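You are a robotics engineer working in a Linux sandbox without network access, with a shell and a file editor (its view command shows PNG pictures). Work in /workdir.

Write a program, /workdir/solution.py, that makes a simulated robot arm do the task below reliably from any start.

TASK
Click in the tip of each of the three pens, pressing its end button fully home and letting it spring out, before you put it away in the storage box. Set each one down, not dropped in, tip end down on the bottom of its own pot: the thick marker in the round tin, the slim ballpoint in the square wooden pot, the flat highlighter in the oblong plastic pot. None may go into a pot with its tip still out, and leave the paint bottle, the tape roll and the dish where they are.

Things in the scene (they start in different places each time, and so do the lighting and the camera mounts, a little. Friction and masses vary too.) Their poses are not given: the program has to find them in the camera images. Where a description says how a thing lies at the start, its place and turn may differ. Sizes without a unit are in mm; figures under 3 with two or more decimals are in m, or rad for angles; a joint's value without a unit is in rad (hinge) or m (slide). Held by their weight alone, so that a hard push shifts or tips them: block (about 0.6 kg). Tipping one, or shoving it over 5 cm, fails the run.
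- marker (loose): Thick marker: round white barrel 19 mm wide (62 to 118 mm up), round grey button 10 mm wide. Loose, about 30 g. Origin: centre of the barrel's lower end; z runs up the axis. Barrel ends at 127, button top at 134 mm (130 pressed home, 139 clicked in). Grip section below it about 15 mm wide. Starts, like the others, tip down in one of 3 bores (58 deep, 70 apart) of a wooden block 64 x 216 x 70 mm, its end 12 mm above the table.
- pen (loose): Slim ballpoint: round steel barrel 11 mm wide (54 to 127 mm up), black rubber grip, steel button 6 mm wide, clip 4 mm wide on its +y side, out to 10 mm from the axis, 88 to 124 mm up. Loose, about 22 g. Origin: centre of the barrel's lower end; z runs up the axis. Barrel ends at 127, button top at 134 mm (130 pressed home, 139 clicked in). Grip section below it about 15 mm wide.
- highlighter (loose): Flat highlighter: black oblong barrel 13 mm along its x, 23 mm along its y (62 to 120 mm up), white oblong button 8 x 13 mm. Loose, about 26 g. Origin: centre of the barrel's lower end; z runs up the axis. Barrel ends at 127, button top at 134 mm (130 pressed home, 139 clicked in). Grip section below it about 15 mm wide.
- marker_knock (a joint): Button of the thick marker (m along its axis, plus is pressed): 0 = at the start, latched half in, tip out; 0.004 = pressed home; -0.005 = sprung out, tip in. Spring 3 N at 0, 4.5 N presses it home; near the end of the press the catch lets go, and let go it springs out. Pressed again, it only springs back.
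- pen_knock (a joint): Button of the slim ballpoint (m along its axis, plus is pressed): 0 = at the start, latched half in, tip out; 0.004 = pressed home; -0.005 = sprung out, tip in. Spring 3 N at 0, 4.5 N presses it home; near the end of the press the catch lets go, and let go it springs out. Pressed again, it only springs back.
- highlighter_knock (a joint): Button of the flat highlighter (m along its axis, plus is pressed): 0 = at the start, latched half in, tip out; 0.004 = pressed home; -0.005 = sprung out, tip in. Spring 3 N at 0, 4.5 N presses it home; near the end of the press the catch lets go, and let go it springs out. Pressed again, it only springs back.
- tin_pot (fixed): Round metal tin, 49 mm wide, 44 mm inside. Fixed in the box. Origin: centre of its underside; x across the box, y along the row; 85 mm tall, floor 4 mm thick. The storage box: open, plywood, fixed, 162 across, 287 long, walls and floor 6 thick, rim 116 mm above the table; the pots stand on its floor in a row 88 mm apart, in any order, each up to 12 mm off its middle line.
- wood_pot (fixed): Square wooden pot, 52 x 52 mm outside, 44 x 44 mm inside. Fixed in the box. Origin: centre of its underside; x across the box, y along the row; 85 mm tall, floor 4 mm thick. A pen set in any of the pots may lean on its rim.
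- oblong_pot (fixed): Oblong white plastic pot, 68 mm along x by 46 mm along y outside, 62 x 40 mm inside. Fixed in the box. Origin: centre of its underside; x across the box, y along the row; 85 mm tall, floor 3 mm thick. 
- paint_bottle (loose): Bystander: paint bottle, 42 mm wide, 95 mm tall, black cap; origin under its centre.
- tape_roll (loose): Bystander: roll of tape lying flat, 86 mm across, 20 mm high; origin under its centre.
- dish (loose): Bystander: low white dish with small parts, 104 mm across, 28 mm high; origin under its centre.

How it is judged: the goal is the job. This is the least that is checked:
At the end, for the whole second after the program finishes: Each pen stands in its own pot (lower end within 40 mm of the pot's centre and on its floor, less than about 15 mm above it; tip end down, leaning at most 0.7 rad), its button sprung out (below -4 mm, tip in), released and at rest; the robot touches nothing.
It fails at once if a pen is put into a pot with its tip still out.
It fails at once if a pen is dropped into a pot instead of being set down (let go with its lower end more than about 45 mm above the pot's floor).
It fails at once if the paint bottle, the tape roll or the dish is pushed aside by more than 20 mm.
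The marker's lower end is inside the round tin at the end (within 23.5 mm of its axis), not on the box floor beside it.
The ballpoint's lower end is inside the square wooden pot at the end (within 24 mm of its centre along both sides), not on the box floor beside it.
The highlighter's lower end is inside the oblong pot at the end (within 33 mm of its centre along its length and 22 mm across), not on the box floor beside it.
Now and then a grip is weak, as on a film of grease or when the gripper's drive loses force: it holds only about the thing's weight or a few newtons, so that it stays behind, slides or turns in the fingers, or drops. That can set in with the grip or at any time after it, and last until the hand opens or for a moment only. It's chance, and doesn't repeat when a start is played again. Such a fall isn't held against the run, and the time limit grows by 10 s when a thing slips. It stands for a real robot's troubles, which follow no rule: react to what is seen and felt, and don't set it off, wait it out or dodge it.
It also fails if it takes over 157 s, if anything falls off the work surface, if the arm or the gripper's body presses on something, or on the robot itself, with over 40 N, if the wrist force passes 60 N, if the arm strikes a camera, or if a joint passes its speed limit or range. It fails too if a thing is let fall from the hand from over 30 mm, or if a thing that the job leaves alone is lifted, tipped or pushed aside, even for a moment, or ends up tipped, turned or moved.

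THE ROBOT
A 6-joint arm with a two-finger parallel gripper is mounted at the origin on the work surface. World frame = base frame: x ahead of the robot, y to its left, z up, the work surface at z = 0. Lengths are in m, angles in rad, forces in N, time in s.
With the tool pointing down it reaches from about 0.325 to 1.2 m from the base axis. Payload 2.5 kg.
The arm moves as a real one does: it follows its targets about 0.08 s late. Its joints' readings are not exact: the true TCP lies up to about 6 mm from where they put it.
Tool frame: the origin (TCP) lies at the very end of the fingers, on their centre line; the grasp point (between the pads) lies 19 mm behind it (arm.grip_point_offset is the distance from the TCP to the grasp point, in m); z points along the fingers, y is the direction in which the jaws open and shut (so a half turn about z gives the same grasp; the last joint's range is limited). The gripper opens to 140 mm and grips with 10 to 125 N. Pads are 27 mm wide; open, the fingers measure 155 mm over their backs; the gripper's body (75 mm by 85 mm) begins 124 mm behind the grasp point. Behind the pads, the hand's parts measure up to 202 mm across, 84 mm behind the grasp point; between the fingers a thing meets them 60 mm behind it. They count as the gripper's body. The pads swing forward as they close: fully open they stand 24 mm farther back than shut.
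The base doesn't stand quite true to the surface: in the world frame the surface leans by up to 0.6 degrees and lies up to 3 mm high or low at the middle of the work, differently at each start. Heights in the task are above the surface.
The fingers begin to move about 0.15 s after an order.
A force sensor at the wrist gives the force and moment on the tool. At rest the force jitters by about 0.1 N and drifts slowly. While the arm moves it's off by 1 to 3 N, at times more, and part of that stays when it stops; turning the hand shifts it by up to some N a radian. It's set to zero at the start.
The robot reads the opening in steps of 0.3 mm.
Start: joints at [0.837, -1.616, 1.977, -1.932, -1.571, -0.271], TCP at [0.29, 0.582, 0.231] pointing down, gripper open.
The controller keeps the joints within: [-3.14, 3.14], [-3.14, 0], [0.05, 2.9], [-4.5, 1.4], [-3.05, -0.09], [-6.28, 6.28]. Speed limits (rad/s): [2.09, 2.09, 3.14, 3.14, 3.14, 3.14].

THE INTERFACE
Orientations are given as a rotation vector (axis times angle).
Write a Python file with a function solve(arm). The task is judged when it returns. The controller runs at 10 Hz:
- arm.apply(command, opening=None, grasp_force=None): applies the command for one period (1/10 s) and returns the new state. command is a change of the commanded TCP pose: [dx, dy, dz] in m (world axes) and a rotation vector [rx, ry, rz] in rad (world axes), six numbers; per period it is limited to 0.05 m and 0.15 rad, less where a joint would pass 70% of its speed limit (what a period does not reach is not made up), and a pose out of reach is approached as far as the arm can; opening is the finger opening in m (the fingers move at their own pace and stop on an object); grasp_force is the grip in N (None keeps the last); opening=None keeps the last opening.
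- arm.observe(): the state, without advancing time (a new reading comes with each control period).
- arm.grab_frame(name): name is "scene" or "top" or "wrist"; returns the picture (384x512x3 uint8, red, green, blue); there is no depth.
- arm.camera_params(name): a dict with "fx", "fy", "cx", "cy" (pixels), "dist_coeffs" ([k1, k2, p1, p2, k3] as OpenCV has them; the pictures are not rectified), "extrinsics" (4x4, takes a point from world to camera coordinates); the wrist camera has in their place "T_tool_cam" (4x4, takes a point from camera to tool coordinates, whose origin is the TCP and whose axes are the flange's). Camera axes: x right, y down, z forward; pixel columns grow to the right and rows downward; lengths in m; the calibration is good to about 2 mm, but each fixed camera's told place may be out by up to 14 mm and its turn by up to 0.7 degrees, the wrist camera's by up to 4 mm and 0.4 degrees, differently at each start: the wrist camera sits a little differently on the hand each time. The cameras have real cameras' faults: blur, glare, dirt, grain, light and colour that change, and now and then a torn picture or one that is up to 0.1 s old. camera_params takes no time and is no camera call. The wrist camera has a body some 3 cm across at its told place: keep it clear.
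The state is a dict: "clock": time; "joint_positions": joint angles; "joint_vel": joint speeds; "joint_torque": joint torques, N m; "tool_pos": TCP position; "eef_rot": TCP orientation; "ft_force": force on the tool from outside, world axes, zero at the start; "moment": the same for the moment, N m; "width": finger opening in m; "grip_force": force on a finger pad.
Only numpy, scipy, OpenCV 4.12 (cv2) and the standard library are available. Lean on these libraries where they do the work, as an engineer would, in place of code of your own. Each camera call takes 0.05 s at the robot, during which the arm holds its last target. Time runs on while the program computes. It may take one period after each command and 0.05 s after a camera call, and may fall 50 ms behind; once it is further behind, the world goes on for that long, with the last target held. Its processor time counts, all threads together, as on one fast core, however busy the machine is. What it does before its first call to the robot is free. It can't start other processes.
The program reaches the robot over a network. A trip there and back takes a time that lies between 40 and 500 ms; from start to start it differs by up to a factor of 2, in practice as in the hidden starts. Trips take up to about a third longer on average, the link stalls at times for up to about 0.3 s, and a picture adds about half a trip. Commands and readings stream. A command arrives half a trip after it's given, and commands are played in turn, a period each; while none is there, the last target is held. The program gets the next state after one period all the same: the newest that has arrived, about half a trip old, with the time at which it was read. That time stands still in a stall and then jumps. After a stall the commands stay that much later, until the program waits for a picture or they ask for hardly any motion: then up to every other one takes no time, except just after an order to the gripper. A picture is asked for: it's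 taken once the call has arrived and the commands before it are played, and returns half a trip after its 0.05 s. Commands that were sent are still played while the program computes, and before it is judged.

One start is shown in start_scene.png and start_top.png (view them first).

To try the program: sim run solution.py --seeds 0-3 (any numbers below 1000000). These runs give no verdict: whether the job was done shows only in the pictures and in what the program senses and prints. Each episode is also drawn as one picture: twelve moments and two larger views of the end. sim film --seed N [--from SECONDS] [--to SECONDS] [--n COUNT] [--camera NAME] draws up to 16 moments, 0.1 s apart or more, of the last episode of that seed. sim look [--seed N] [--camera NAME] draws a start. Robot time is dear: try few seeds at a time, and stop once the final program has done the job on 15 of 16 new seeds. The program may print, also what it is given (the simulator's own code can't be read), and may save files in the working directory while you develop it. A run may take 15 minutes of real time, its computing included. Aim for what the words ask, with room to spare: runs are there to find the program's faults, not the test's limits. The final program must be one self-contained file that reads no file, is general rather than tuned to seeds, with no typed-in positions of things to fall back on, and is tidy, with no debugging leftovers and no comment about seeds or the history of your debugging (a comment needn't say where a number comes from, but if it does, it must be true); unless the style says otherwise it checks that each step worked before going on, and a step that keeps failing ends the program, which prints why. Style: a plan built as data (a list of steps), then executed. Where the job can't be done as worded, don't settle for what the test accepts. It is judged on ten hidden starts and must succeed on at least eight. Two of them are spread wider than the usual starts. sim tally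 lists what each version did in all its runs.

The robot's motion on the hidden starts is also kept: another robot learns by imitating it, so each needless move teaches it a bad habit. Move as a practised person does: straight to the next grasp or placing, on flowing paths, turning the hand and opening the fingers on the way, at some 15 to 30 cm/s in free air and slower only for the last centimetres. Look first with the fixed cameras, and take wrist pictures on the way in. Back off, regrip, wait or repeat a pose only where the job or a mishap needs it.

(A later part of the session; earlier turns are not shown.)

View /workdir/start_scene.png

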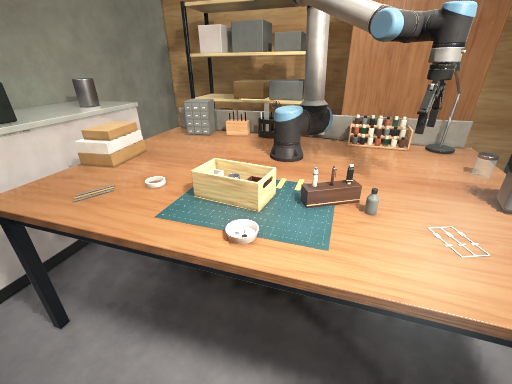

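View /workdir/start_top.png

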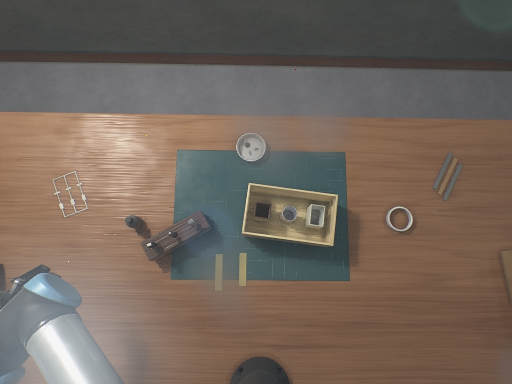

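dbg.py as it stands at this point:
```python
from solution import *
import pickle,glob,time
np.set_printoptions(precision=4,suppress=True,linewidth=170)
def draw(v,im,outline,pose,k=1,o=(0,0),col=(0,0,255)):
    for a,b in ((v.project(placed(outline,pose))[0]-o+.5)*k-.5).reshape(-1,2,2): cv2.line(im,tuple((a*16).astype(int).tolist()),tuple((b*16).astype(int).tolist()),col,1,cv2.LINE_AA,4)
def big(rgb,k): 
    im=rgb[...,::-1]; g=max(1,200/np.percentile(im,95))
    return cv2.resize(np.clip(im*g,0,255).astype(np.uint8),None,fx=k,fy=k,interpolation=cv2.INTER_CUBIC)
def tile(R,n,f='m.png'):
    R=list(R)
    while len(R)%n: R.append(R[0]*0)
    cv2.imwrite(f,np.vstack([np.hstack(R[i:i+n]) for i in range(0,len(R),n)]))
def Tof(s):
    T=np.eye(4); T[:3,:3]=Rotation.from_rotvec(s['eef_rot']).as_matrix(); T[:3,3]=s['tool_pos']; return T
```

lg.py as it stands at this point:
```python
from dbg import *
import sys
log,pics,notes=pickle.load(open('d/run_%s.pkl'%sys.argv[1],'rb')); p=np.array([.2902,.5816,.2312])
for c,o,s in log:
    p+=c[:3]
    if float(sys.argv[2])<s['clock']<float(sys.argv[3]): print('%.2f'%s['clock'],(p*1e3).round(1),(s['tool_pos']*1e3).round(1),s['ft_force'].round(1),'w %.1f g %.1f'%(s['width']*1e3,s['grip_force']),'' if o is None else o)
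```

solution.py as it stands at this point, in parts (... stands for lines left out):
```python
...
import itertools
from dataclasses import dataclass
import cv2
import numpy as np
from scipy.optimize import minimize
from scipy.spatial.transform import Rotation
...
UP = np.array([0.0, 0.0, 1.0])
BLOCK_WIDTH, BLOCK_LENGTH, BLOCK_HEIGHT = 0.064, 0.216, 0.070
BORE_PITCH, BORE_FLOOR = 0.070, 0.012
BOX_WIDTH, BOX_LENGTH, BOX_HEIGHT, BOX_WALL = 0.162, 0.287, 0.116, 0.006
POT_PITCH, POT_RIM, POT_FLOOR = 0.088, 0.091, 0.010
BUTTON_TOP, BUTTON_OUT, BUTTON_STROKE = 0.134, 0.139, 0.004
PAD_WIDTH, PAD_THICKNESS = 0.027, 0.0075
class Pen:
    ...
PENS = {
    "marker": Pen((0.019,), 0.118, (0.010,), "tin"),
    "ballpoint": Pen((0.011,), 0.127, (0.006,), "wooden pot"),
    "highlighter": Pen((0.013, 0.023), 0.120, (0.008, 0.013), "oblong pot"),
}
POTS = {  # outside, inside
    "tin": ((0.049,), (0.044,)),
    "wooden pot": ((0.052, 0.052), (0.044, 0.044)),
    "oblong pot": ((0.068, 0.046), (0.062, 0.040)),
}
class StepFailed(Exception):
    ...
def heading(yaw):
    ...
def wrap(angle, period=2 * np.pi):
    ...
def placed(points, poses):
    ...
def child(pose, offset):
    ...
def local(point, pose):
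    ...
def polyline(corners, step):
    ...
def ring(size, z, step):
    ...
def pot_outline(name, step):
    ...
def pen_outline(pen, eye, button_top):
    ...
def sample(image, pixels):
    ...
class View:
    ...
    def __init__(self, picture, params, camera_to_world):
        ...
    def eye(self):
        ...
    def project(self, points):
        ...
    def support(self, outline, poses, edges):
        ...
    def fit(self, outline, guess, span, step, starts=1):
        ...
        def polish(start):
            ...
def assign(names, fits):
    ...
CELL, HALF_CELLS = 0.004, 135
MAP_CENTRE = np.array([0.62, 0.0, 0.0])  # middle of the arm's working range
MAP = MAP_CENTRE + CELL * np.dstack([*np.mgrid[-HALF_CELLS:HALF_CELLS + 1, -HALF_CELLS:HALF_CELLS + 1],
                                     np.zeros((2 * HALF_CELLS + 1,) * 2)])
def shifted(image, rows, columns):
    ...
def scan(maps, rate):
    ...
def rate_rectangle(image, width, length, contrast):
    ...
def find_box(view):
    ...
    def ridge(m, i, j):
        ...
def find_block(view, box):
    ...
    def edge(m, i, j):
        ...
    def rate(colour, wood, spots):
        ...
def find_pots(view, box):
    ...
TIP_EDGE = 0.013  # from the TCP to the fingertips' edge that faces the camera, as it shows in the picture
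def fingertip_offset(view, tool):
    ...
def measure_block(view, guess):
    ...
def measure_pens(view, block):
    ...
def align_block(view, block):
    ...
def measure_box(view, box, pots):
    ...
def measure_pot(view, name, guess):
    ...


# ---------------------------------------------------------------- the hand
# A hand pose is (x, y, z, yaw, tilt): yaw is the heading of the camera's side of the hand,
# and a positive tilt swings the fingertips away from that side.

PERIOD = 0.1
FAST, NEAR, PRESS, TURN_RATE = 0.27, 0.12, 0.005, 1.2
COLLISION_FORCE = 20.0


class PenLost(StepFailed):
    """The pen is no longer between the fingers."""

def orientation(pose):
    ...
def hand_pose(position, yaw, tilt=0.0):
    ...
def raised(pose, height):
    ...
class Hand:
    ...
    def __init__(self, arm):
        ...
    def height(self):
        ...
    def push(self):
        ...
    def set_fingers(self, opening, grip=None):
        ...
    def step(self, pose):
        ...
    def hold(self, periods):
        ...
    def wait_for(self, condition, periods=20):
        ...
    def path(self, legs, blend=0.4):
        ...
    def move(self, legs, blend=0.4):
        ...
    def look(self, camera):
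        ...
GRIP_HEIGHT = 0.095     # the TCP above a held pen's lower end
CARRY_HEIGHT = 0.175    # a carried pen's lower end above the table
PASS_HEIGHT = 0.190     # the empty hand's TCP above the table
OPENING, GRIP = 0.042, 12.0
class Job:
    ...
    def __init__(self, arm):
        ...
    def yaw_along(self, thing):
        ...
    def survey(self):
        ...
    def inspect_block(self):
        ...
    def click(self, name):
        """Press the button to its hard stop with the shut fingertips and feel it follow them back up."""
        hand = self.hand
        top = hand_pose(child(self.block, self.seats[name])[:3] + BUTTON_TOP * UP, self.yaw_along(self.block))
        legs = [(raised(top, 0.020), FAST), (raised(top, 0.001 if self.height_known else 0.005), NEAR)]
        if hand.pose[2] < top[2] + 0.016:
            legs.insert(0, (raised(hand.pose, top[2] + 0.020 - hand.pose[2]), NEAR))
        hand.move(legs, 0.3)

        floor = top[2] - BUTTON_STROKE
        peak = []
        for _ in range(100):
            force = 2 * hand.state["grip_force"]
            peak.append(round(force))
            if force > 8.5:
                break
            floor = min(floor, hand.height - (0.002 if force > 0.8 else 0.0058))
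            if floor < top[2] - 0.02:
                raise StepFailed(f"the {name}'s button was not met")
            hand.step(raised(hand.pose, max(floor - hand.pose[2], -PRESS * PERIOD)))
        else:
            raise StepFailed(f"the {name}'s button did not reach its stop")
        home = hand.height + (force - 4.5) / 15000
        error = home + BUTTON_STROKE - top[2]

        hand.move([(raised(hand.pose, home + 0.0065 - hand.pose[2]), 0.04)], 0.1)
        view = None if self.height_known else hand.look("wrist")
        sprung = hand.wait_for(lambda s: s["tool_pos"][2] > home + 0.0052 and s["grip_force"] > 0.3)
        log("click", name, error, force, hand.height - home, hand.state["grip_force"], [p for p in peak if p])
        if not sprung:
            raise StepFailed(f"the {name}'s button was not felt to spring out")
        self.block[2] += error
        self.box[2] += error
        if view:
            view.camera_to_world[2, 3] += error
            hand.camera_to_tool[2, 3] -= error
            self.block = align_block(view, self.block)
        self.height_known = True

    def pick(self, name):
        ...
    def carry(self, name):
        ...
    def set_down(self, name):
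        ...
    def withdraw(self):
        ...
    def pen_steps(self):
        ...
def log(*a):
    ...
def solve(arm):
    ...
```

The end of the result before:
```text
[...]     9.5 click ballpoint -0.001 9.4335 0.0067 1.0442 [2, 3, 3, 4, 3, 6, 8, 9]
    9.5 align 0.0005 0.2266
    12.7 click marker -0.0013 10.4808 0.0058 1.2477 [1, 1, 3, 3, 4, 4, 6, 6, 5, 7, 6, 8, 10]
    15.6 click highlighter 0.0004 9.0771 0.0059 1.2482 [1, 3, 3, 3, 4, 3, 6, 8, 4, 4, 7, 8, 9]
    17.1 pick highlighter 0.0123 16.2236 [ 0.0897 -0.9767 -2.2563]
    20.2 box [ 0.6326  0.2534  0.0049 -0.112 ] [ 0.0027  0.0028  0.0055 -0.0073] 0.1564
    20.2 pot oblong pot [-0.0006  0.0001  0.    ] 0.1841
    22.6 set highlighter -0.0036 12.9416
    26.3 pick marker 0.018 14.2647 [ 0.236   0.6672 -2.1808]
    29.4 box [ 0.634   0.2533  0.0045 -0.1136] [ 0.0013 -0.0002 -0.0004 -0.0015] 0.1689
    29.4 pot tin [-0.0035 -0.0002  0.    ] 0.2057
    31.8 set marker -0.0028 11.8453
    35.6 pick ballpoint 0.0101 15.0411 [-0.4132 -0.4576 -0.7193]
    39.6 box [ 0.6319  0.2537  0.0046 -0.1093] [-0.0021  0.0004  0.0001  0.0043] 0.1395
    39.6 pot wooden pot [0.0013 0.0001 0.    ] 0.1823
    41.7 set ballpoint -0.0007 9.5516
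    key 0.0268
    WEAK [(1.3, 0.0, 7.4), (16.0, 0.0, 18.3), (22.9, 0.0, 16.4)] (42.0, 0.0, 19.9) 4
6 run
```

```bash
cd /workdir; python3 - <<'E'
from dbg import *
for k,a,b in (('0.0407',9.3,11.5),('0.0243',12,14),('0.0583',12.7,14.6)):
    log,pics,notes=pickle.load(open('d/run_%s.pkl'%k,'rb')); z=.2312
    for c,o,s in log:
        z+=c[2]
        if a<s['clock']<b: print('%.2f %.2f'%(s['clock'],z*1e3),(s['tool_pos']*1e3).round(2),s['ft_force'].round(1),'%.2f'%(2*s['grip_force']),s['moment'].round(2))
    print()
E
python3 lg.py 0.0583 17 21 | awk '{print $1,$(NF-3),$(NF-2),$(NF-1),$NF}' | tr '\n' ';'
```

```text
9.36 150.52 [549.32 307.25 151.89] [ 0.9  0.2 -0.4] 0.00 [-0.02 -0.   -0.03]
9.45 150.02 [549.39 307.33 151.25] [ 1.   0.5 -0.1] 0.00 [-0.   -0.01 -0.03]
9.54 149.52 [549.44 307.36 150.91] [ 1.1  0.1 -0. ] 0.00 [-0.01 -0.01 -0.04]
9.65 149.02 [549.47 307.36 150.43] [1.3 0.4 1.2] 1.15 [-0.01 -0.01 -0.04]
9.75 148.52 [549.59 307.41 150.08] [1.3 0.3 3.1] 2.88 [-0.01 -0.01 -0.04]
9.85 148.02 [549.69 307.42 149.67] [1.3 0.3 3.4] 3.05 [-0.   -0.   -0.04]
9.94 147.52 [549.7  307.43 149.24] [1.4 0.4 3.5] 3.15 [ 0.   -0.   -0.04]
10.04 147.02 [549.71 307.44 148.76] [1.2 0.3 3.7] 3.40 [-0.01 -0.02 -0.04]
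10.15 146.52 [549.76 307.45 148.31] [1.3 0.4 4.4] 4.20 [-0.01 -0.01 -0.04]
10.26 146.02 [549.87 307.46 147.9 ] [1.3 0.6 6.2] 5.91 [-0.01 -0.01 -0.04]
10.36 145.52 [549.9  307.47 147.44] [1.1 0.4 4.1] 3.68 [-0.01 -0.02 -0.03]
10.45 145.10 [549.77 307.44 146.83] [1.  0.5 4.3] 4.10 [ 0.   -0.   -0.03]
10.56 144.82 [549.77 307.45 146.3 ] [1.1 0.3 4.5] 4.20 [-0.    0.   -0.04]
10.66 144.32 [549.82 307.45 145.86] [1.1 0.2 6.4] 6.37 [-0.01 -0.01 -0.03]
10.73 143.85 [550.   307.5  145.75] [1.2 0.3 8. ] 7.98 [-0.01 -0.02 -0.04]
10.84 143.74 [550.18 307.53 145.59] [ 1.4  0.4 10.1] 10.19 [-0.03 -0.02 -0.04]
10.88 145.74 [550.29 307.56 145.52] [ 1.3  0.5 11.5] 11.56 [-0.02 -0.03 -0.05]
11.06 149.74 [550.68 307.65 145.24] [ 1.5  0.7 15.6] 15.55 [-0.01 -0.06 -0.04]
11.15 152.47 [550.56 307.61 145.53] [ 1.5  0.6 10.1] 10.27 [-0.01 -0.05 -0.04]
11.22 152.47 [549.94 307.47 146.36] [1.3 0.6 3. ] 3.64 [-0.01  0.01 -0.04]
11.36 152.47 [549.71 307.43 150.65] [1.3 0.2 0.4] 0.00 [-0.01 -0.03 -0.03]
11.46 152.47 [549.58 307.41 152.5 ] [1.1 0.5 0.4] 0.00 [-0.01 -0.01 -0.04]

12.07 148.84 [570.1  114.08 149.65] [0.2 0.3 0.2] 0.15 [-0.02 -0.01  0.01]
12.16 148.34 [570.24 114.07 149.33] [0.2 0.2 2. ] 1.88 [-0.02 -0.01  0.01]
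12.27 147.84 [570.4  114.07 148.95] [0.1 0.2 3.2] 3.01 [-0.02 -0.01  0.  ]
12.36 147.34 [570.43 114.07 148.55] [0.2 0.2 3.1] 3.09 [-0.02 -0.01  0.  ]
12.47 146.84 [570.43 114.07 148.01] [-0.2  0.5  3.6] 3.43 [-0.02 -0.01  0.01]
12.56 146.34 [570.46 114.07 147.59] [-0.1  0.5  3.6] 3.44 [-0.02 -0.02  0.01]
12.64 145.84 [570.53 114.06 147.23] [-0.3  0.5  4.5] 4.71 [-0.03 -0.01  0.01]
12.76 145.34 [570.66 114.05 146.79] [-0.4  0.6  6.8] 6.63 [-0.02 -0.01  0.02]
12.86 144.84 [570.56 114.06 146.2 ] [-0.3  0.5  4. ] 4.16 [-0.03  0.02  0.03]
12.97 144.34 [570.55 114.07 145.63] [0.2 0.9 4. ] 3.70 [-0.01 -0.07  0.02]
13.07 143.84 [570.61 114.06 145.32] [-0.1  0.8  6.3] 6.23 [-0.03 -0.01  0.02]
13.16 143.34 [570.77 114.05 145.11] [-0.3  0.7  7.9] 7.75 [-0.04 -0.01  0.02]
13.26 143.10 [570.85 114.03 144.7 ] [-0.4  0.7 10. ] 9.79 [-0.03 -0.02  0.03]
13.36 145.10 [571.12 114.01 144.47] [-0.2  0.8 13. ] 12.96 [-0.03 -0.02  0.02]
13.47 149.10 [571.31 113.98 144.47] [-0.2  0.7 13.1] 13.32 [-0.02 -0.04  0.03]
13.55 151.54 [570.79 114.04 145.17] [-0.5  0.5  3.4] 3.75 [-0.04 -0.03  0.01]
13.66 151.54 [570.39 114.06 148.29] [-0.5  0.2  3.2] 2.99 [-0.02 -0.01  0.01]
13.77 151.54 [570.46 114.07 151.33] [-0.2  0.3  3. ] 2.45 [-0.03 -0.01  0.01]
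13.87 153.11 [570.47 114.08 151.87] [-0.1  0.5  2.8] 2.42 [-0.03 -0.02  0.02]
13.96 156.21 [570.38 114.09 151.84] [-0.   0.5  2.3] 2.42 [-0.03 -0.03  0.02]

12.73 149.22 [ 591.57 -109.74  150.22] [-0.   0.   0.4] 0.36 [-0.02 -0.01 -0.  ]
12.82 148.72 [ 591.68 -109.8   149.94] [ 0.1 -0.1  2.1] 1.97 [-0.02 -0.02 -0.  ]
12.93 148.22 [ 591.81 -109.87  149.52] [ 0.1 -0.1  3.3] 3.02 [-0.03 -0.02 -0.  ]
12.96 147.72 [ 591.82 -109.88  149.41] [ 0.1 -0.1  3.4] 3.04 [-0.03 -0.02  0.  ]
13.12 147.22 [ 591.83 -109.88  148.61] [-0.1  0.1  3.6] 3.45 [-0.03 -0.03 -0.  ]
13.22 146.72 [ 591.85 -109.9   148.47] [-0.1  0.   3.9] 3.54 [-0.02 -0.02 -0.01]
13.33 146.22 [ 591.92 -109.93  148.09] [-0.1  0.   4.9] 4.87 [-0.02 -0.01 -0.  ]
13.43 145.72 [ 592.01 -109.97  147.73] [-0.1 -0.   6.4] 6.42 [-0.02 -0.02 -0.  ]
13.53 145.22 [ 592.17 -110.06  147.37] [ 0.6 -0.1  4.5] 3.47 [-0.07 -0.07  0.  ]
13.62 144.72 [ 591.92 -109.93  146.65] [-0.2  0.   4.3] 4.13 [-0.02 -0.01 -0.  ]
13.73 144.42 [ 591.9  -109.92  146.06] [-0.1 -0.   4.1] 3.95 [-0.02 -0.01 -0.01]
13.83 144.06 [ 591.92 -109.94  145.58] [ 0.  -0.2  6.1] 5.94 [-0.03 -0.01 -0.  ]
13.92 143.58 [ 592.12 -110.04  145.41] [ 0.2 -0.2  8.5] 8.31 [-0.04 -0.03 -0.  ]
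14.03 143.41 [ 592.33 -110.14  145.27] [ 0.1 -0.3 10.7] 10.49 [-0.04 -0.04 -0.  ]
14.12 145.41 [ 592.49 -110.23  145.12] [ 0.2 -0.3 12.9] 12.75 [-0.05 -0.05 -0.  ]
14.23 149.41 [ 592.59 -110.28  145.1 ] [ 0.4 -0.2 11.6] 11.97 [-0.06 -0.08  0.  ]
14.32 152.17 [ 592.   -109.97  146.2 ] [-0.4  0.5  2.9] 3.59 [-0.01 -0.   -0.01]
14.43 152.17 [ 591.84 -109.89  149.81] [-0.3 -0.   2.6] 2.83 [-0.01 -0.02 -0.  ]
14.51 152.17 [ 591.86 -109.9   151.88] [-0.2 -0.1  3. ] 2.45 [-0.01 -0.01 -0.  ]

17.03 w 10.1 g 15.1;17.13 w 10.1 g 15.1;17.23 w 10.1 g 15.1;17.33 w 10.1 g 15.1;17.43 w 10.1 g 15.1;17.53 w 10.9 g 1.9;17.62 w 9.8 g 17.4;17.73 w 9.8 g 17.4;17.83 w 9.8 g 17.4;17.93 w 9.8 g 17.4;18.02 w 9.8 g 17.4;18.13 w 9.8 g 17.4;18.22 w 9.8 g 17.4;18.31 w 9.8 g 17.4;18.43 w 9.8 g 17.4;18.86 w 9.8 g 17.4;18.97 w 9.8 g 17.4;19.07 w 9.8 g 17.4;19.17 w 9.8 g 17.4;19.27 w 9.8 g 17.4;19.38 w 9.8 g 17.4;19.48 w 9.8 g 17.4;19.57 w 9.8 g 17.4;19.67 w 9.8 g 17.4;19.77 w 9.8 g 17.4;19.88 w 9.8 g 17.4;19.98 w 9.8 g 17.4;20.07 w 9.8 g 17.4;20.18 w 9.8 g 17.4;20.27 w 9.8 g 17.4;20.38 w 9.8 g 17.4;20.47 w 9.8 g 17.4;20.57 w 9.8 g 19.1;20.68 9.8 g 21.0 0.042;20.77 w 9.8 g 21.0;20.87 w 10.6 g 5.5;20.98 w 36.3 g 0.0;
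```

```bash
cd /workdir; cat solution.py > probe.py; cat >> probe.py <<'E'
def solve(arm):
    global PRESS
    PRESS=.04
    j=Job(arm); j.survey(); j.inspect_block(); h=j.hand
    for st,name in j.pen_steps()[:3]:
        try: st(name)
        except StepFailed as e:
            p0=h.pose.copy(); H=raised(p0,-.0065)
            def probe(tag):
                h.move([(raised(H,.007),.05)],.1); h.hold(5); g=h.state['grip_force']
                h.move([(raised(H,.0025),.05)],.1); h.hold(5); log('PROBE',name,tag,g,h.state['grip_force'])
                return g>.3
            def at(z,v=.05,dx=0,dy=0,n=0): h.move([(raised(H,z)+[dx,dy,0,0,0],v)],.1); h.hold(n)
            if probe('first'): continue
            at(-.002,.005,n=3)
            if probe('again'): continue
            at(-.0045,.03,n=4); log('F',h.state['grip_force']*2)
            if probe('hard'): continue
            for i in range(3): at(.005,.1); at(-.003,.1)
            if probe('taps'): continue
            at(-.002)
            for dx,dy in((.002,0),(-.002,0),(0,.002),(0,-.002)): at(-.002,.02,dx,dy)
            if probe('wiggle'): continue
E
sed -i 's/else 0.0058))/else 0.0075))/' probe.py
cat rec.py >> probe.py;  sim run probe.py --seeds 16-21 | grep -E "click|PROBE|key|Err| F |seed .*ran"
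```

```text
seed 16: ran (11.65 s, 0.45 s of it while the program computed)
    6.1 click ballpoint -0.0014 10.3141 0.0067 1.0635 [3, 4, 10]
    8.2 click highlighter -0.0003 14.4563 0.0067 1.1204 [3, 7, 14]
    10.2 click marker 0.0012 8.5779 0.0066 1.0334 [3, 9]
    key 0.0218
seed 17: ran (12.51 s, 0.53 s of it while the program computed)
    7.2 click marker -0.0018 18.5176 0.0067 1.0614 [1, 3, 19]
    9.1 click ballpoint 0.0006 10.2466 0.0063 1.0568 [6, 10]
    11.0 click highlighter -0.0001 14.3247 0.0056 1.1562 [2, 6, 14]
    key 0.0033
seed 18: ran (26.06 s, 0.48 s of it while the program computed)
    8.5 click highlighter -0.0016 15.9471 0.0065 0.0 [3, 16]
    9.7 PROBE highlighter first 0.0 0.0
    12.6 PROBE highlighter again 0.0 0.0
    13.4 F 20.5714
    14.9 PROBE highlighter hard 0.0 0.0
    17.6 PROBE highlighter taps 0.0 0.0
    20.4 PROBE highlighter wiggle 0.0 0.0
    22.8 click marker -0.0027 21.3982 0.0067 1.0789 [3, 4, 21]
    24.6 click ballpoint -0.0006 9.5902 0.0064 1.0627 [3, 10]
    key 0.0237
seed 19: ran (11.78 s, 0.49 s of it while the program computed)
    6.3 click marker -0.0002 10.3917 0.0067 1.0269 [3, 5, 10]
    8.4 click ballpoint -0.0024 13.9884 0.0067 1.1849 [3, 5, 14]
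    10.3 click highlighter 0.0001 15.9198 0.0058 1.0684 [3, 8, 16]
    key 0.0092
seed 20: ran (24.07 s, 0.48 s of it while the program computed)
    8.1 click highlighter 0.0004 10.8004 0.0065 0.0 [4, 11]
    9.4 PROBE highlighter first 0.0 0.8589
    12.2 PROBE highlighter again 1.0069 1.4443
    16.4 click ballpoint -0.001 15.8856 0.0065 0.0 [3, 5, 16]
    17.7 PROBE ballpoint first 0.0 1.6218
    20.5 PROBE ballpoint again 1.1632 1.6003
    22.7 click marker 0.0003 11.6198 0.0067 1.1084 [5, 12]
    key -0.0177
seed 21: ran (12.85 s, 0.39 s of it while the program computed)
    7.4 click highlighter -0.0013 13.6827 0.0067 1.0655 [3, 4, 14]
    9.5 click ballpoint -0.0017 17.1639 0.0067 1.1608 [4, 8, 17]
    11.4 click marker 0.0003 14.751 0.0054 1.1518 [3, 7, 15]
    key -0.0061
```

```bash
cd /workdir; python3 - <<'E'
from dbg import *
for k,a,b in (('0.0237',5.2,6.8),('0.0237',9.7,14.2),('-0.0177',4.8,6.5),('-0.0177',9.4,11.8),('-0.0177',13,14.6)):
    log,pics,notes=pickle.load(open('d/run_%s.pkl'%k,'rb')); z=.2312
    for c,o,s in log:
        z+=c[2]
        if a<s['clock']<b: print('%.2f %.2f'%(s['clock'],z*1e3),(s['tool_pos']*1e3).round(2),s['ft_force'].round(1),'%.2f'%(2*s['grip_force']),s['moment'].round(2))
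    print()
E
```

```text
5.22 150.16 [527.01 123.65 157.72] [ 1.  -1.   0.1] 0.00 [-0.01 -0.02 -0.04]
5.32 149.16 [527.03 123.66 153.86] [ 0.9 -0.8 -0. ] 0.00 [-0.02 -0.01 -0.03]
5.41 146.34 [526.94 123.66 150.49] [ 0.7 -0.5 -0.7] 0.06 [-0.01 -0.   -0.03]
5.51 142.97 [527.23 123.64 149.15] [ 0.9 -0.7  3.5] 3.18 [ 0.01 -0.05 -0.03]
5.62 142.97 [527.82 123.6  146.83] [ 0.6 -0.7 15.9] 15.95 [ 0.01 -0.   -0.02]
5.72 144.97 [528.88 123.47 145.19] [ 1.1 -0.8 26.4] 26.66 [-0.04 -0.06 -0.02]
5.81 148.97 [528.72 123.48 145.03] [ 0.8 -0.5 17.4] 17.75 [-0.03 -0.05 -0.01]
5.91 152.85 [527.7 123.6 146. ] [ 0.3 -0.3 -0.1] 0.51 [-0.   -0.02 -0.02]
6.02 154.07 [527.01 123.67 149.28] [ 0.5 -0.2  0.1] 0.00 [-0.01 -0.   -0.01]
6.11 154.07 [527.09 123.66 152.58] [ 0.7 -0.5  0.5] 0.00 [-0.02 -0.02 -0.01]
6.22 154.07 [527.12 123.65 154.07] [ 0.7 -0.4 -0. ] 0.00 [-0.01 -0.01 -0.02]
6.57 154.07 [527.03 123.67 154.1 ] [ 0.7 -0.6 -0.2] 0.00 [-0.01 -0.   -0.02]
6.65 154.07 [527.01 123.66 154.07] [ 0.7 -0.7 -0.1] 0.00 [-0.01 -0.   -0.02]
6.76 154.07 [527.01 123.66 154.07] [ 0.8 -0.7 -0. ] 0.00 [-0.01 -0.01 -0.02]

9.74 150.07 [527.01 123.66 150.07] [ 0.6 -0.7  0.3] 0.00 [-0.02 -0.02 -0.03]
9.87 149.82 [527.03 123.65 150.09] [ 0.6 -0.6  0.3] 0.00 [-0.02 -0.03 -0.03]
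9.97 149.32 [527.02 123.67 150.07] [ 0.7 -0.7  0.5] 0.00 [-0.01 -0.03 -0.02]
10.06 148.82 [527.02 123.66 149.86] [ 0.6 -0.6  0.4] 0.00 [-0.01 -0.02 -0.02]
10.17 148.32 [527.02 123.65 149.38] [ 0.6 -0.6  0.2] 0.00 [-0.01 -0.02 -0.02]
10.26 147.82 [527.01 123.66 148.91] [ 0.6 -0.6  0.2] 0.00 [-0.01 -0.02 -0.02]
10.37 147.32 [527.03 123.66 148.38] [ 0.6 -0.4  0.1] 0.00 [-0.02 -0.02 -0.02]
10.46 146.82 [527.   123.66 147.91] [ 0.6 -0.4  0.1] 0.00 [-0.01 -0.01 -0.01]
10.56 146.32 [527.   123.66 147.4 ] [ 0.8 -0.1  0. ] 0.00 [-0.02 -0.01 -0.01]
10.66 145.82 [527.02 123.66 146.92] [ 0.6 -0.2  0. ] 0.00 [-0.01 -0.02 -0.01]
10.77 145.57 [527.01 123.65 146.37] [ 0.7 -0.2 -0.1] 0.00 [-0.01 -0.01 -0.01]
10.86 145.57 [527.04 123.66 145.95] [ 0.8 -0.2  1.9] 1.94 [-0.   -0.03 -0.01]
10.95 145.57 [527.22 123.64 145.85] [ 0.8 -0.2  3.4] 3.29 [ 0.01 -0.05 -0.01]
11.07 145.57 [527.27 123.64 145.84] [ 0.8 -0.3  3.3] 3.18 [ 0.01 -0.04 -0.01]
11.17 148.07 [527.28 123.64 145.86] [ 0.8 -0.3  3.3] 3.14 [ 0.01 -0.04 -0.02]
11.27 152.95 [527.17 123.64 146.  ] [ 0.9 -0.4  1. ] 1.14 [-0.   -0.03 -0.01]
11.36 154.57 [526.93 123.67 147.69] [ 0.5 -0.9 -0.6] 0.00 [-0.01 -0.   -0.02]
11.47 154.57 [527.   123.67 152.22] [ 0.6 -0.2  1. ] 0.00 [-0.02 -0.02 -0.01]
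11.56 154.57 [527.12 123.66 154.32] [ 0.7 -0.4  0.4] 0.00 [-0.02 -0.   -0.03]
11.67 154.57 [527.08 123.66 154.66] [ 0.5 -0.7  0.2] 0.00 [-0.01 -0.01 -0.03]
11.75 154.57 [527.02 123.65 154.61] [ 0.5 -0.7  0. ] 0.00 [-0.01 -0.01 -0.02]
11.86 154.57 [527.02 123.65 154.58] [ 0.5 -0.7  0.1] 0.00 [-0.01 -0.01 -0.03]
11.95 152.10 [527.   123.66 154.57] [ 0.6 -0.9  0. ] 0.00 [-0.01 -0.01 -0.03]
12.06 150.07 [527.04 123.66 154.48] [ 0.5 -0.7  0.8] 0.00 [-0.01 -0.01 -0.03]
12.16 150.07 [527.1  123.64 152.66] [ 0.7 -0.8 -0.1] 0.00 [-0.02 -0.01 -0.02]
12.26 150.07 [526.98 123.66 150.51] [ 0.8 -1.  -0.7] 0.00 [-0.01 -0.01 -0.03]
12.37 150.07 [526.95 123.66 150.  ] [ 0.6 -0.5 -0.3] 0.00 [-0.01 -0.01 -0.02]
12.47 150.07 [527.01 123.64 150.05] [ 0.6 -0.3  0. ] 0.00 [-0.01 -0.02 -0.01]
12.57 150.07 [527.03 123.65 150.09] [ 0.8 -0.3  0.1] 0.00 [-0.01 -0.01 -0.01]
12.66 148.57 [527.02 123.65 150.1 ] [ 0.7 -0.3 -0.1] 0.00 [-0.01 -0.01 -0.01]
12.74 145.57 [527.02 123.67 150.07] [ 0.4 -0.4 -0. ] 0.00 [-0.01  0.01 -0.01]
12.87 143.25 [527.1  123.65 148.67] [ 1.1 -0.9  0.5] 0.00 [-0.01 -0.02 -0.03]
12.97 143.07 [527.05 123.66 145.95] [ 0.3 -0.7  1.9] 1.97 [ 0.01  0.01 -0.02]
13.05 143.07 [528.13 123.54 144.99] [ 1.1 -1.  21.4] 21.24 [-0.08 -0.11 -0.03]
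13.16 143.07 [528.75 123.47 144.89] [ 1.  -0.9 21.2] 21.13 [-0.12 -0.09 -0.02]
13.27 143.07 [528.8  123.46 144.91] [ 1.  -0.9 20.7] 20.63 [-0.1  -0.09 -0.03]
13.36 143.07 [528.79 123.46 144.91] [ 1.  -1.  20.8] 20.57 [-0.11 -0.1  -0.03]
13.46 145.57 [528.8  123.48 144.92] [ 0.8 -0.9 20.6] 20.56 [-0.1  -0.1  -0.03]
13.56 150.57 [528.73 123.46 145.  ] [ 1.  -1.  18.3] 18.48 [-0.1  -0.11 -0.03]
13.67 154.32 [527.55 123.59 146.19] [ 0.4 -1.  -0.6] 0.01 [-0.01  0.01 -0.03]
13.75 154.57 [526.97 123.66 149.25] [ 0.3 -0.5  0. ] 0.00 [-0.02  0.   -0.02]
13.86 154.57 [527.1  123.66 153.58] [ 0.6 -0.5  0.6] 0.00 [-0.01 -0.   -0.02]
13.95 154.57 [527.16 123.64 154.66] [ 0.7 -0.5 -0. ] 0.00 [-0.01 -0.   -0.02]
14.06 154.57 [527.04 123.66 154.63] [ 0.8 -0.6 -0.1] 0.00 [-0.01 -0.   -0.03]
14.17 154.57 [527.02 123.66 154.59] [ 0.9 -0.7 -0.1] 0.00 [-0.01 -0.   -0.02]

4.89 151.77 [682.86 180.45 156.31] [ 0.6 -1.2 -0.6] 0.00 [-0.02 -0.02  0.02]
4.98 147.77 [683.13 180.45 154.92] [ 0.8 -1.2  0.9] 0.00 [-0.02 -0.03  0.02]
5.08 146.77 [683.12 180.43 151.21] [ 0.4 -1.3  0.3] 0.00 [-0.02 -0.    0.02]
5.19 143.69 [683.19 180.44 147.83] [ 0.4 -1.6  4.1] 4.10 [-0.03 -0.01  0.02]
5.28 143.69 [683.65 180.44 146.78] [ 0.3 -1.5 11.2] 10.80 [-0.03  0.02  0.03]
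5.39 145.69 [684.45 180.45 145.48] [ 0.6 -1.3 19.3] 19.01 [-0.02 -0.01  0.02]
5.49 149.69 [683.89 180.42 145.36] [ 0.1 -1.3  7.6] 7.65 [-0.03  0.02  0.03]
5.58 153.16 [683.36 180.42 146.61] [ 0.4 -1.2  3.3] 3.46 [-0.02  0.01  0.01]
5.69 153.68 [683.24 180.43 150.75] [ 0.2 -1.2  0.4] 0.00 [-0.02 -0.02  0.02]
5.79 153.68 [683.21 180.44 153.32] [ 0.1 -1.3  0.4] 0.00 [-0.02 -0.03  0.02]
5.89 153.68 [683.16 180.43 153.8 ] [ 0.3 -1.4 -0.3] 0.00 [-0.03 -0.02  0.02]
6.20 153.68 [683.07 180.42 153.7 ] [ 0.3 -1.5 -0.3] 0.00 [-0.03 -0.02  0.03]
6.29 153.68 [683.07 180.42 153.7 ] [ 0.4 -1.5 -0.3] 0.00 [-0.03 -0.01  0.03]
6.39 153.68 [683.06 180.43 153.69] [ 0.4 -1.6 -0.2] 0.00 [-0.03 -0.02  0.02]
6.49 153.68 [683.08 180.43 153.71] [ 0.4 -1.5 -0.2] 0.00 [-0.03 -0.02  0.02]

9.50 149.43 [683.21 180.44 149.88] [ 0.5 -1.3  1.8] 1.71 [-0.03 -0.02  0.02]
9.60 148.93 [683.23 180.42 149.82] [ 0.6 -1.3  2.1] 2.04 [-0.03 -0.02  0.02]
9.69 148.43 [683.28 180.42 149.62] [ 0.8 -1.5  3.2] 2.97 [-0.03 -0.02  0.02]
9.79 147.93 [683.32 180.43 149.17] [ 0.5 -1.4  3.3] 3.07 [-0.04 -0.02  0.03]
9.88 147.43 [683.34 180.42 148.74] [ 0.5 -1.4  3.3] 3.16 [-0.03 -0.02  0.02]
9.99 146.93 [683.33 180.42 148.18] [ 0.6 -1.4  3.6] 3.41 [-0.03 -0.02  0.02]
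10.09 146.43 [683.39 180.42 147.75] [ 0.7 -1.5  4. ] 3.97 [-0.04 -0.02  0.02]
10.18 145.93 [683.42 180.43 147.33] [ 0.7 -1.3  5. ] 4.99 [-0.03 -0.01  0.02]
10.29 145.43 [683.57 180.44 146.96] [ 0.7 -1.4  6.9] 6.90 [-0.03 -0.01  0.02]
10.39 145.18 [683.55 180.41 146.46] [ 0.7 -1.4  5.9] 5.54 [-0.03 -0.01  0.02]
10.50 145.18 [683.55 180.43 145.98] [ 0.6 -1.4  6.1] 6.13 [-0.04 -0.    0.02]
10.59 145.18 [683.48 180.43 145.72] [ 0.6 -1.5  4.3] 4.30 [-0.04 -0.01  0.02]
10.68 145.18 [683.41 180.41 145.62] [ 0.7 -1.3  3.9] 3.84 [-0.03 -0.01  0.02]
10.80 147.68 [683.4  180.43 145.59] [ 0.6 -1.2  4.2] 4.12 [-0.03 -0.02  0.02]
10.89 152.56 [683.27 180.42 146.07] [ 0.4 -1.2  3.3] 3.62 [-0.03 -0.01  0.02]
10.99 154.18 [683.22 180.41 148.83] [ 0.5 -1.5  2.4] 2.98 [-0.02 -0.02  0.03]
11.09 154.18 [683.35 180.44 152.92] [ 0.2 -1.9  2.6] 2.20 [-0.04 -0.03  0.03]
11.18 154.18 [683.37 180.42 154.42] [ 0.6 -1.3  2.6] 1.98 [-0.03 -0.01  0.01]
11.28 154.18 [683.27 180.43 154.47] [ 0.4 -1.3  2.3] 2.00 [-0.03 -0.01  0.02]
11.39 154.18 [683.26 180.42 154.44] [ 0.4 -1.4  2.3] 2.01 [-0.04 -0.01  0.02]
11.50 154.18 [683.24 180.43 154.4 ] [ 0.5 -1.3  2.2] 2.01 [-0.02 -0.02  0.02]
11.59 151.72 [683.23 180.43 154.41] [ 0.5 -1.4  2.2] 2.01 [-0.03 -0.01  0.02]
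11.68 149.68 [683.33 180.43 154.08] [ 0.7 -1.3  2.8] 2.12 [-0.03 -0.03  0.02]
11.79 149.68 [683.29 180.43 151.73] [ 0.5 -1.2  2.4] 2.62 [-0.03 -0.02  0.03]

13.10 155.77 [671.33 112.21 159.81] [-0.2 -1.8  0.4] 0.00 [-0.15  0.02  0.02]
13.18 151.77 [671.05 111.36 156.78] [ 0.4 -1.2 -0.8] 0.00 [-0.05 -0.    0.02]
13.29 147.77 [671.24 111.38 154.96] [ 0.7 -1.3  0.5] 0.00 [-0.02 -0.03  0.02]
13.39 146.77 [671.23 111.42 151.22] [ 0.5 -1.4 -0. ] 0.00 [-0.03 -0.01  0.02]
13.49 143.71 [671.29 111.42 147.99] [ 0.5 -1.2  3.6] 3.42 [-0.02  0.01  0.02]
13.60 143.71 [671.64 111.39 146.45] [-0.  -1.1  5.5] 4.91 [-0.02  0.04  0.02]
13.69 143.71 [672.1  111.35 144.98] [ 0.7 -1.1 16.1] 15.89 [-0.01 -0.01  0.02]
13.79 145.71 [672.35 111.34 145.07] [ 0.8 -1.2 14.5] 14.14 [-0.01  0.01  0.02]
13.89 149.71 [672.15 111.35 145.37] [ 0.9 -1.3  8.5] 8.64 [-0.02 -0.01  0.02]
13.98 152.23 [671.48 111.41 146.65] [ 0.4 -1.5  2.9] 3.49 [-0.02  0.02  0.02]
14.10 152.23 [671.4  111.43 150.54] [ 0.7 -1.  -0.2] 0.00 [-0.03 -0.03  0.02]
14.19 152.23 [671.31 111.43 152.24] [ 0.7 -1.5  0.4] 0.00 [-0.03 -0.03  0.02]
14.50 152.23 [671.16 111.44 152.24] [ 0.8 -1.2 -0. ] 0.00 [-0.03 -0.02  0.01]
14.59 152.23 [671.16 111.45 152.24] [ 0.8 -1.1 -0.1] 0.00 [-0.03 -0.02  0.01]
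```

```bash
cd /workdir; python3 - <<'E'
s=open('p2.py').read()
a=s.index("        floor = top[2] - BUTTON_STROKE\n"); b=s.index("        error = home + BUTTON_STROKE")
s=s[:a]+'''        floor = top[2] - BUTTON_STROKE
        clear = hand.height
        peak = []
        for _ in range(120):
            force = 2 * hand.state["grip_force"]
            peak.append(round(force))
            if force < 0.3:
                clear = hand.height
            elif force > 7.0 and hand.height < clear - BUTTON_STROKE - 0.0005 or force > 14.0:
                break
            floor = min(floor, clear - BUTTON_STROKE - 0.0018, hand.height - 0.0017)
            if floor < top[2] - 0.02:
                raise StepFailed(f"the {name}'s button was not met")
            hand.step(raised(hand.pose, max(floor - hand.pose[2], -PRESS * PERIOD)))
        else:
            raise StepFailed(f"the {name}'s button did not reach its stop")
        home = hand.height + (force - 4.5) / 12000
'''+s[b:]
s=s.replace("0.27, 0.12, 0.005, 1.2","0.27, 0.12, 0.004, 1.2")
open('p2.py','w').write(s)
E
cat p1.py p2.py > solution.py; cat solution.py > probe.py; cat >> probe.py <<'E'
def solve(arm):
    j=Job(arm); j.survey(); j.inspect_block(); h=j.hand
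    st=j.pen_steps()
    for f,name in st[:3]:
        try: f(name)
        except StepFailed as e: log('FAIL'); f(name)
    rng=np.random.default_rng(int(abs(j.block[0])*1e6))
    for k,(f,name) in enumerate(st[3:12:3]):
        f(name); yaw=j.yaw_along(j.box)
        over = hand_pose(child(j.box, j.pots[PENS[name].pot])[:3] + (CARRY_HEIGHT + GRIP_HEIGHT) * UP, yaw)
        P=h.path([(raised(h.pose, 0.02), NEAR), (raised(h.pose, over[2] - h.pose[2]), FAST), (over, FAST)], 0.5)
        i0=int(rng.uniform(5,len(P)-4))
        for i,p in enumerate(P[:i0+6]):
            if i==i0: h.set_fingers(.03); log('drop',name,i,len(P),P[i+1])
            h.step(p)
        h.hold(8); h.set_fingers(OPENING); h.move([(hand_pose(P[i0+2][:3]-.04*heading(P[i0+2][3]),P[i0+2][3]),FAST)]); h.look('wrist'); h.look('top')
    h.move([(hand_pose([.29,.58,.27],1.1),FAST)]); h.look('top'); h.look('scene')
E
cat rec.py >> probe.py;  sim run probe.py --seeds 22-26 | grep -E "click|FAIL|drop|key|Err|seed .*:|WEAK|peaks"
```

```text
seed 22: ran (38.09 s, 0.47 s of it while the program computed)
  peaks (forces smoothed over 0.04 s; joint_speed as a share of its limit): {'wrist_N': 13.02, 'joint_speed': 0.42}
    8.7 click marker -0.0002 8.0722 0.0067 1.2062 [1, 2, 3, 3, 3, 4, 4, 4, 6, 5, 6, 5, 6, 6, 4, 8]
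    11.8 click ballpoint 0.0 7.6912 0.0059 1.2574 [1, 2, 3, 3, 3, 4, 4, 5, 7, 6, 7, 8, 10, 8]
    14.9 click highlighter 0.0002 9.0175 0.0056 1.2707 [1, 3, 3, 3, 4, 4, 4, 5, 7, 8, 4, 4, 7, 9]
    16.9 drop highlighter 6 21 [ 0.5652  0.067   0.2282 -1.5046  0.    ]
    23.2 drop ballpoint 14 21 [ 0.5328 -0.034   0.2712 -1.3826  0.    ]
    30.3 drop marker 15 30 [ 0.5461  0.0059  0.2712 -1.4119  0.    ]
    key 0.0133
seed 23: ran (49.6 s, 0.42 s of it while the program computed)
  peaks (forces smoothed over 0.04 s; joint_speed as a share of its limit): {'wrist_N': 11.6, 'joint_speed': 0.4}
    11.1 click highlighter -0.0045 11.0522 0.0067 1.1588 [1, 3, 3, 3, 3, 4, 5, 6, 8, 6, 7, 7, 10, 11]
    14.5 click marker -0.0003 9.5424 0.0053 1.2499 [1, 3, 3, 3, 3, 3, 3, 4, 5, 6, 5, 4, 6, 8, 10]
    19.6 click ballpoint -0.0008 7.0648 0.0065 0.0 [1, 2, 3, 3, 3, 4, 5, 6, 7, 4, 4, 4, 5, 7]
    19.6 FAIL
    22.5 click ballpoint -0.0003 7.6283 0.0057 1.2259 [1, 2, 3, 3, 3, 4, 4, 6, 4, 6, 5, 6, 8]
    26.0 drop ballpoint 20 30 [0.5588 0.1265 0.2771 1.2914 0.    ]
    34.0 drop marker 18 26 [0.5266 0.0094 0.2771 1.3076 0.    ]
    40.7 drop highlighter 6 31 [ 0.5138 -0.3341  0.2341  0.8636  0.    ]
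    key 0.0216
seed 24: ran (37.81 s, 0.48 s of it while the program computed)
  peaks (forces smoothed over 0.04 s; joint_speed as a share of its limit): {'wrist_N': 12.78, 'joint_speed': 0.39}
    7.6 click marker 0.0021 9.1035 0.0067 1.2052 [2, 3, 3, 3, 3, 4, 5, 7, 5, 6, 8, 4, 6, 9]
    10.8 click highlighter -0.0004 8.0835 0.0064 1.1552 [1, 2, 3, 3, 3, 3, 4, 6, 7, 9, 4, 7, 8]
    14.3 click ballpoint -0.0015 8.9564 0.0062 1.1043 [2, 3, 3, 3, 4, 4, 4, 6, 4, 4, 7, 8, 4, 9]
    16.8 drop ballpoint 10 17 [ 0.4851  0.013   0.273  -1.8862  0.    ]
    23.6 drop highlighter 16 23 [ 0.4727 -0.0793  0.273  -1.8584  0.    ]
    30.1 drop marker 10 29 [ 0.529   0.1447  0.273  -1.925   0.    ]
    key 0.0159
    WEAK [(1.4, 0.0, 9.3), (15.7, 0.0, 17.5), (17.1, 3.0, 10.9)] (30.4, 2.7, 18.8) 10
seed 25: ran (39.69 s, 0.47 s of it while the program computed)
  peaks (forces smoothed over 0.04 s; joint_speed as a share of its limit): {'wrist_N': 11.57, 'joint_speed': 0.34}
    9.7 click ballpoint 0.0004 7.5058 0.0067 1.2138 [1, 3, 3, 3, 3, 4, 5, 6, 6, 6, 4, 5, 6, 8]
    12.9 click marker -0.0003 8.24 0.0062 1.2204 [1, 3, 3, 3, 3, 4, 5, 4, 5, 4, 6, 4, 6, 8]
    16.2 click highlighter -0.0003 9.6075 0.0062 1.2108 [1, 3, 3, 3, 3, 4, 3, 5, 6, 7, 6, 7, 9, 4, 10]
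    18.2 drop highlighter 5 30 [ 0.5899 -0.2434  0.2078  0.902   0.    ]
    24.2 drop marker 15 29 [ 0.5886 -0.1028  0.2743  1.3287  0.    ]
    30.5 drop ballpoint 5 29 [ 0.5168 -0.3628  0.2078  1.0216  0.    ]
    key 0.0187
seed 26: ran (40.54 s, 0.43 s of it while the program computed)
  peaks (forces smoothed over 0.04 s; joint_speed as a share of its limit): {'wrist_N': 12.36, 'joint_speed': 0.38}
    9.7 click ballpoint -0.0007 8.3619 0.0067 1.2134 [2, 3, 3, 3, 3, 4, 5, 6, 7, 4, 4, 5, 6, 8]
    13.0 click marker -0.0004 7.712 0.0059 1.2482 [1, 3, 3, 3, 3, 4, 3, 5, 5, 5, 4, 4, 5, 5, 8]
    16.3 click highlighter -0.0004 8.5622 0.0056 1.2711 [1, 2, 3, 3, 3, 4, 4, 5, 4, 4, 5, 7, 9, 6, 9]
    19.6 drop highlighter 17 23 [0.6133 0.0536 0.2714 1.3965 0.    ]
    25.8 drop marker 6 29 [ 0.6087 -0.2615  0.2285  1.8019  0.    ]
    32.2 drop ballpoint 15 34 [ 0.6332 -0.1297  0.2714  1.6535  0.    ]
    key 0.0287
    WEAK [(1.3, 0.0, 11.5), (16.7, 0.0, 16.1), (30.6, 0.0, 19.7)] (32.7, 0.0, 12.3) 4
seed 22 drawn, picture: /workdir/pics/film_44_22.png
seed 23 drawn, picture: /workdir/pics/film_44_23.png
seed 24 drawn, picture: /workdir/pics/film_44_24.png
seed 25 drawn, picture: /workdir/pics/film_44_25.png
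seed 26 drawn, picture: /workdir/pics/film_44_26.png
```

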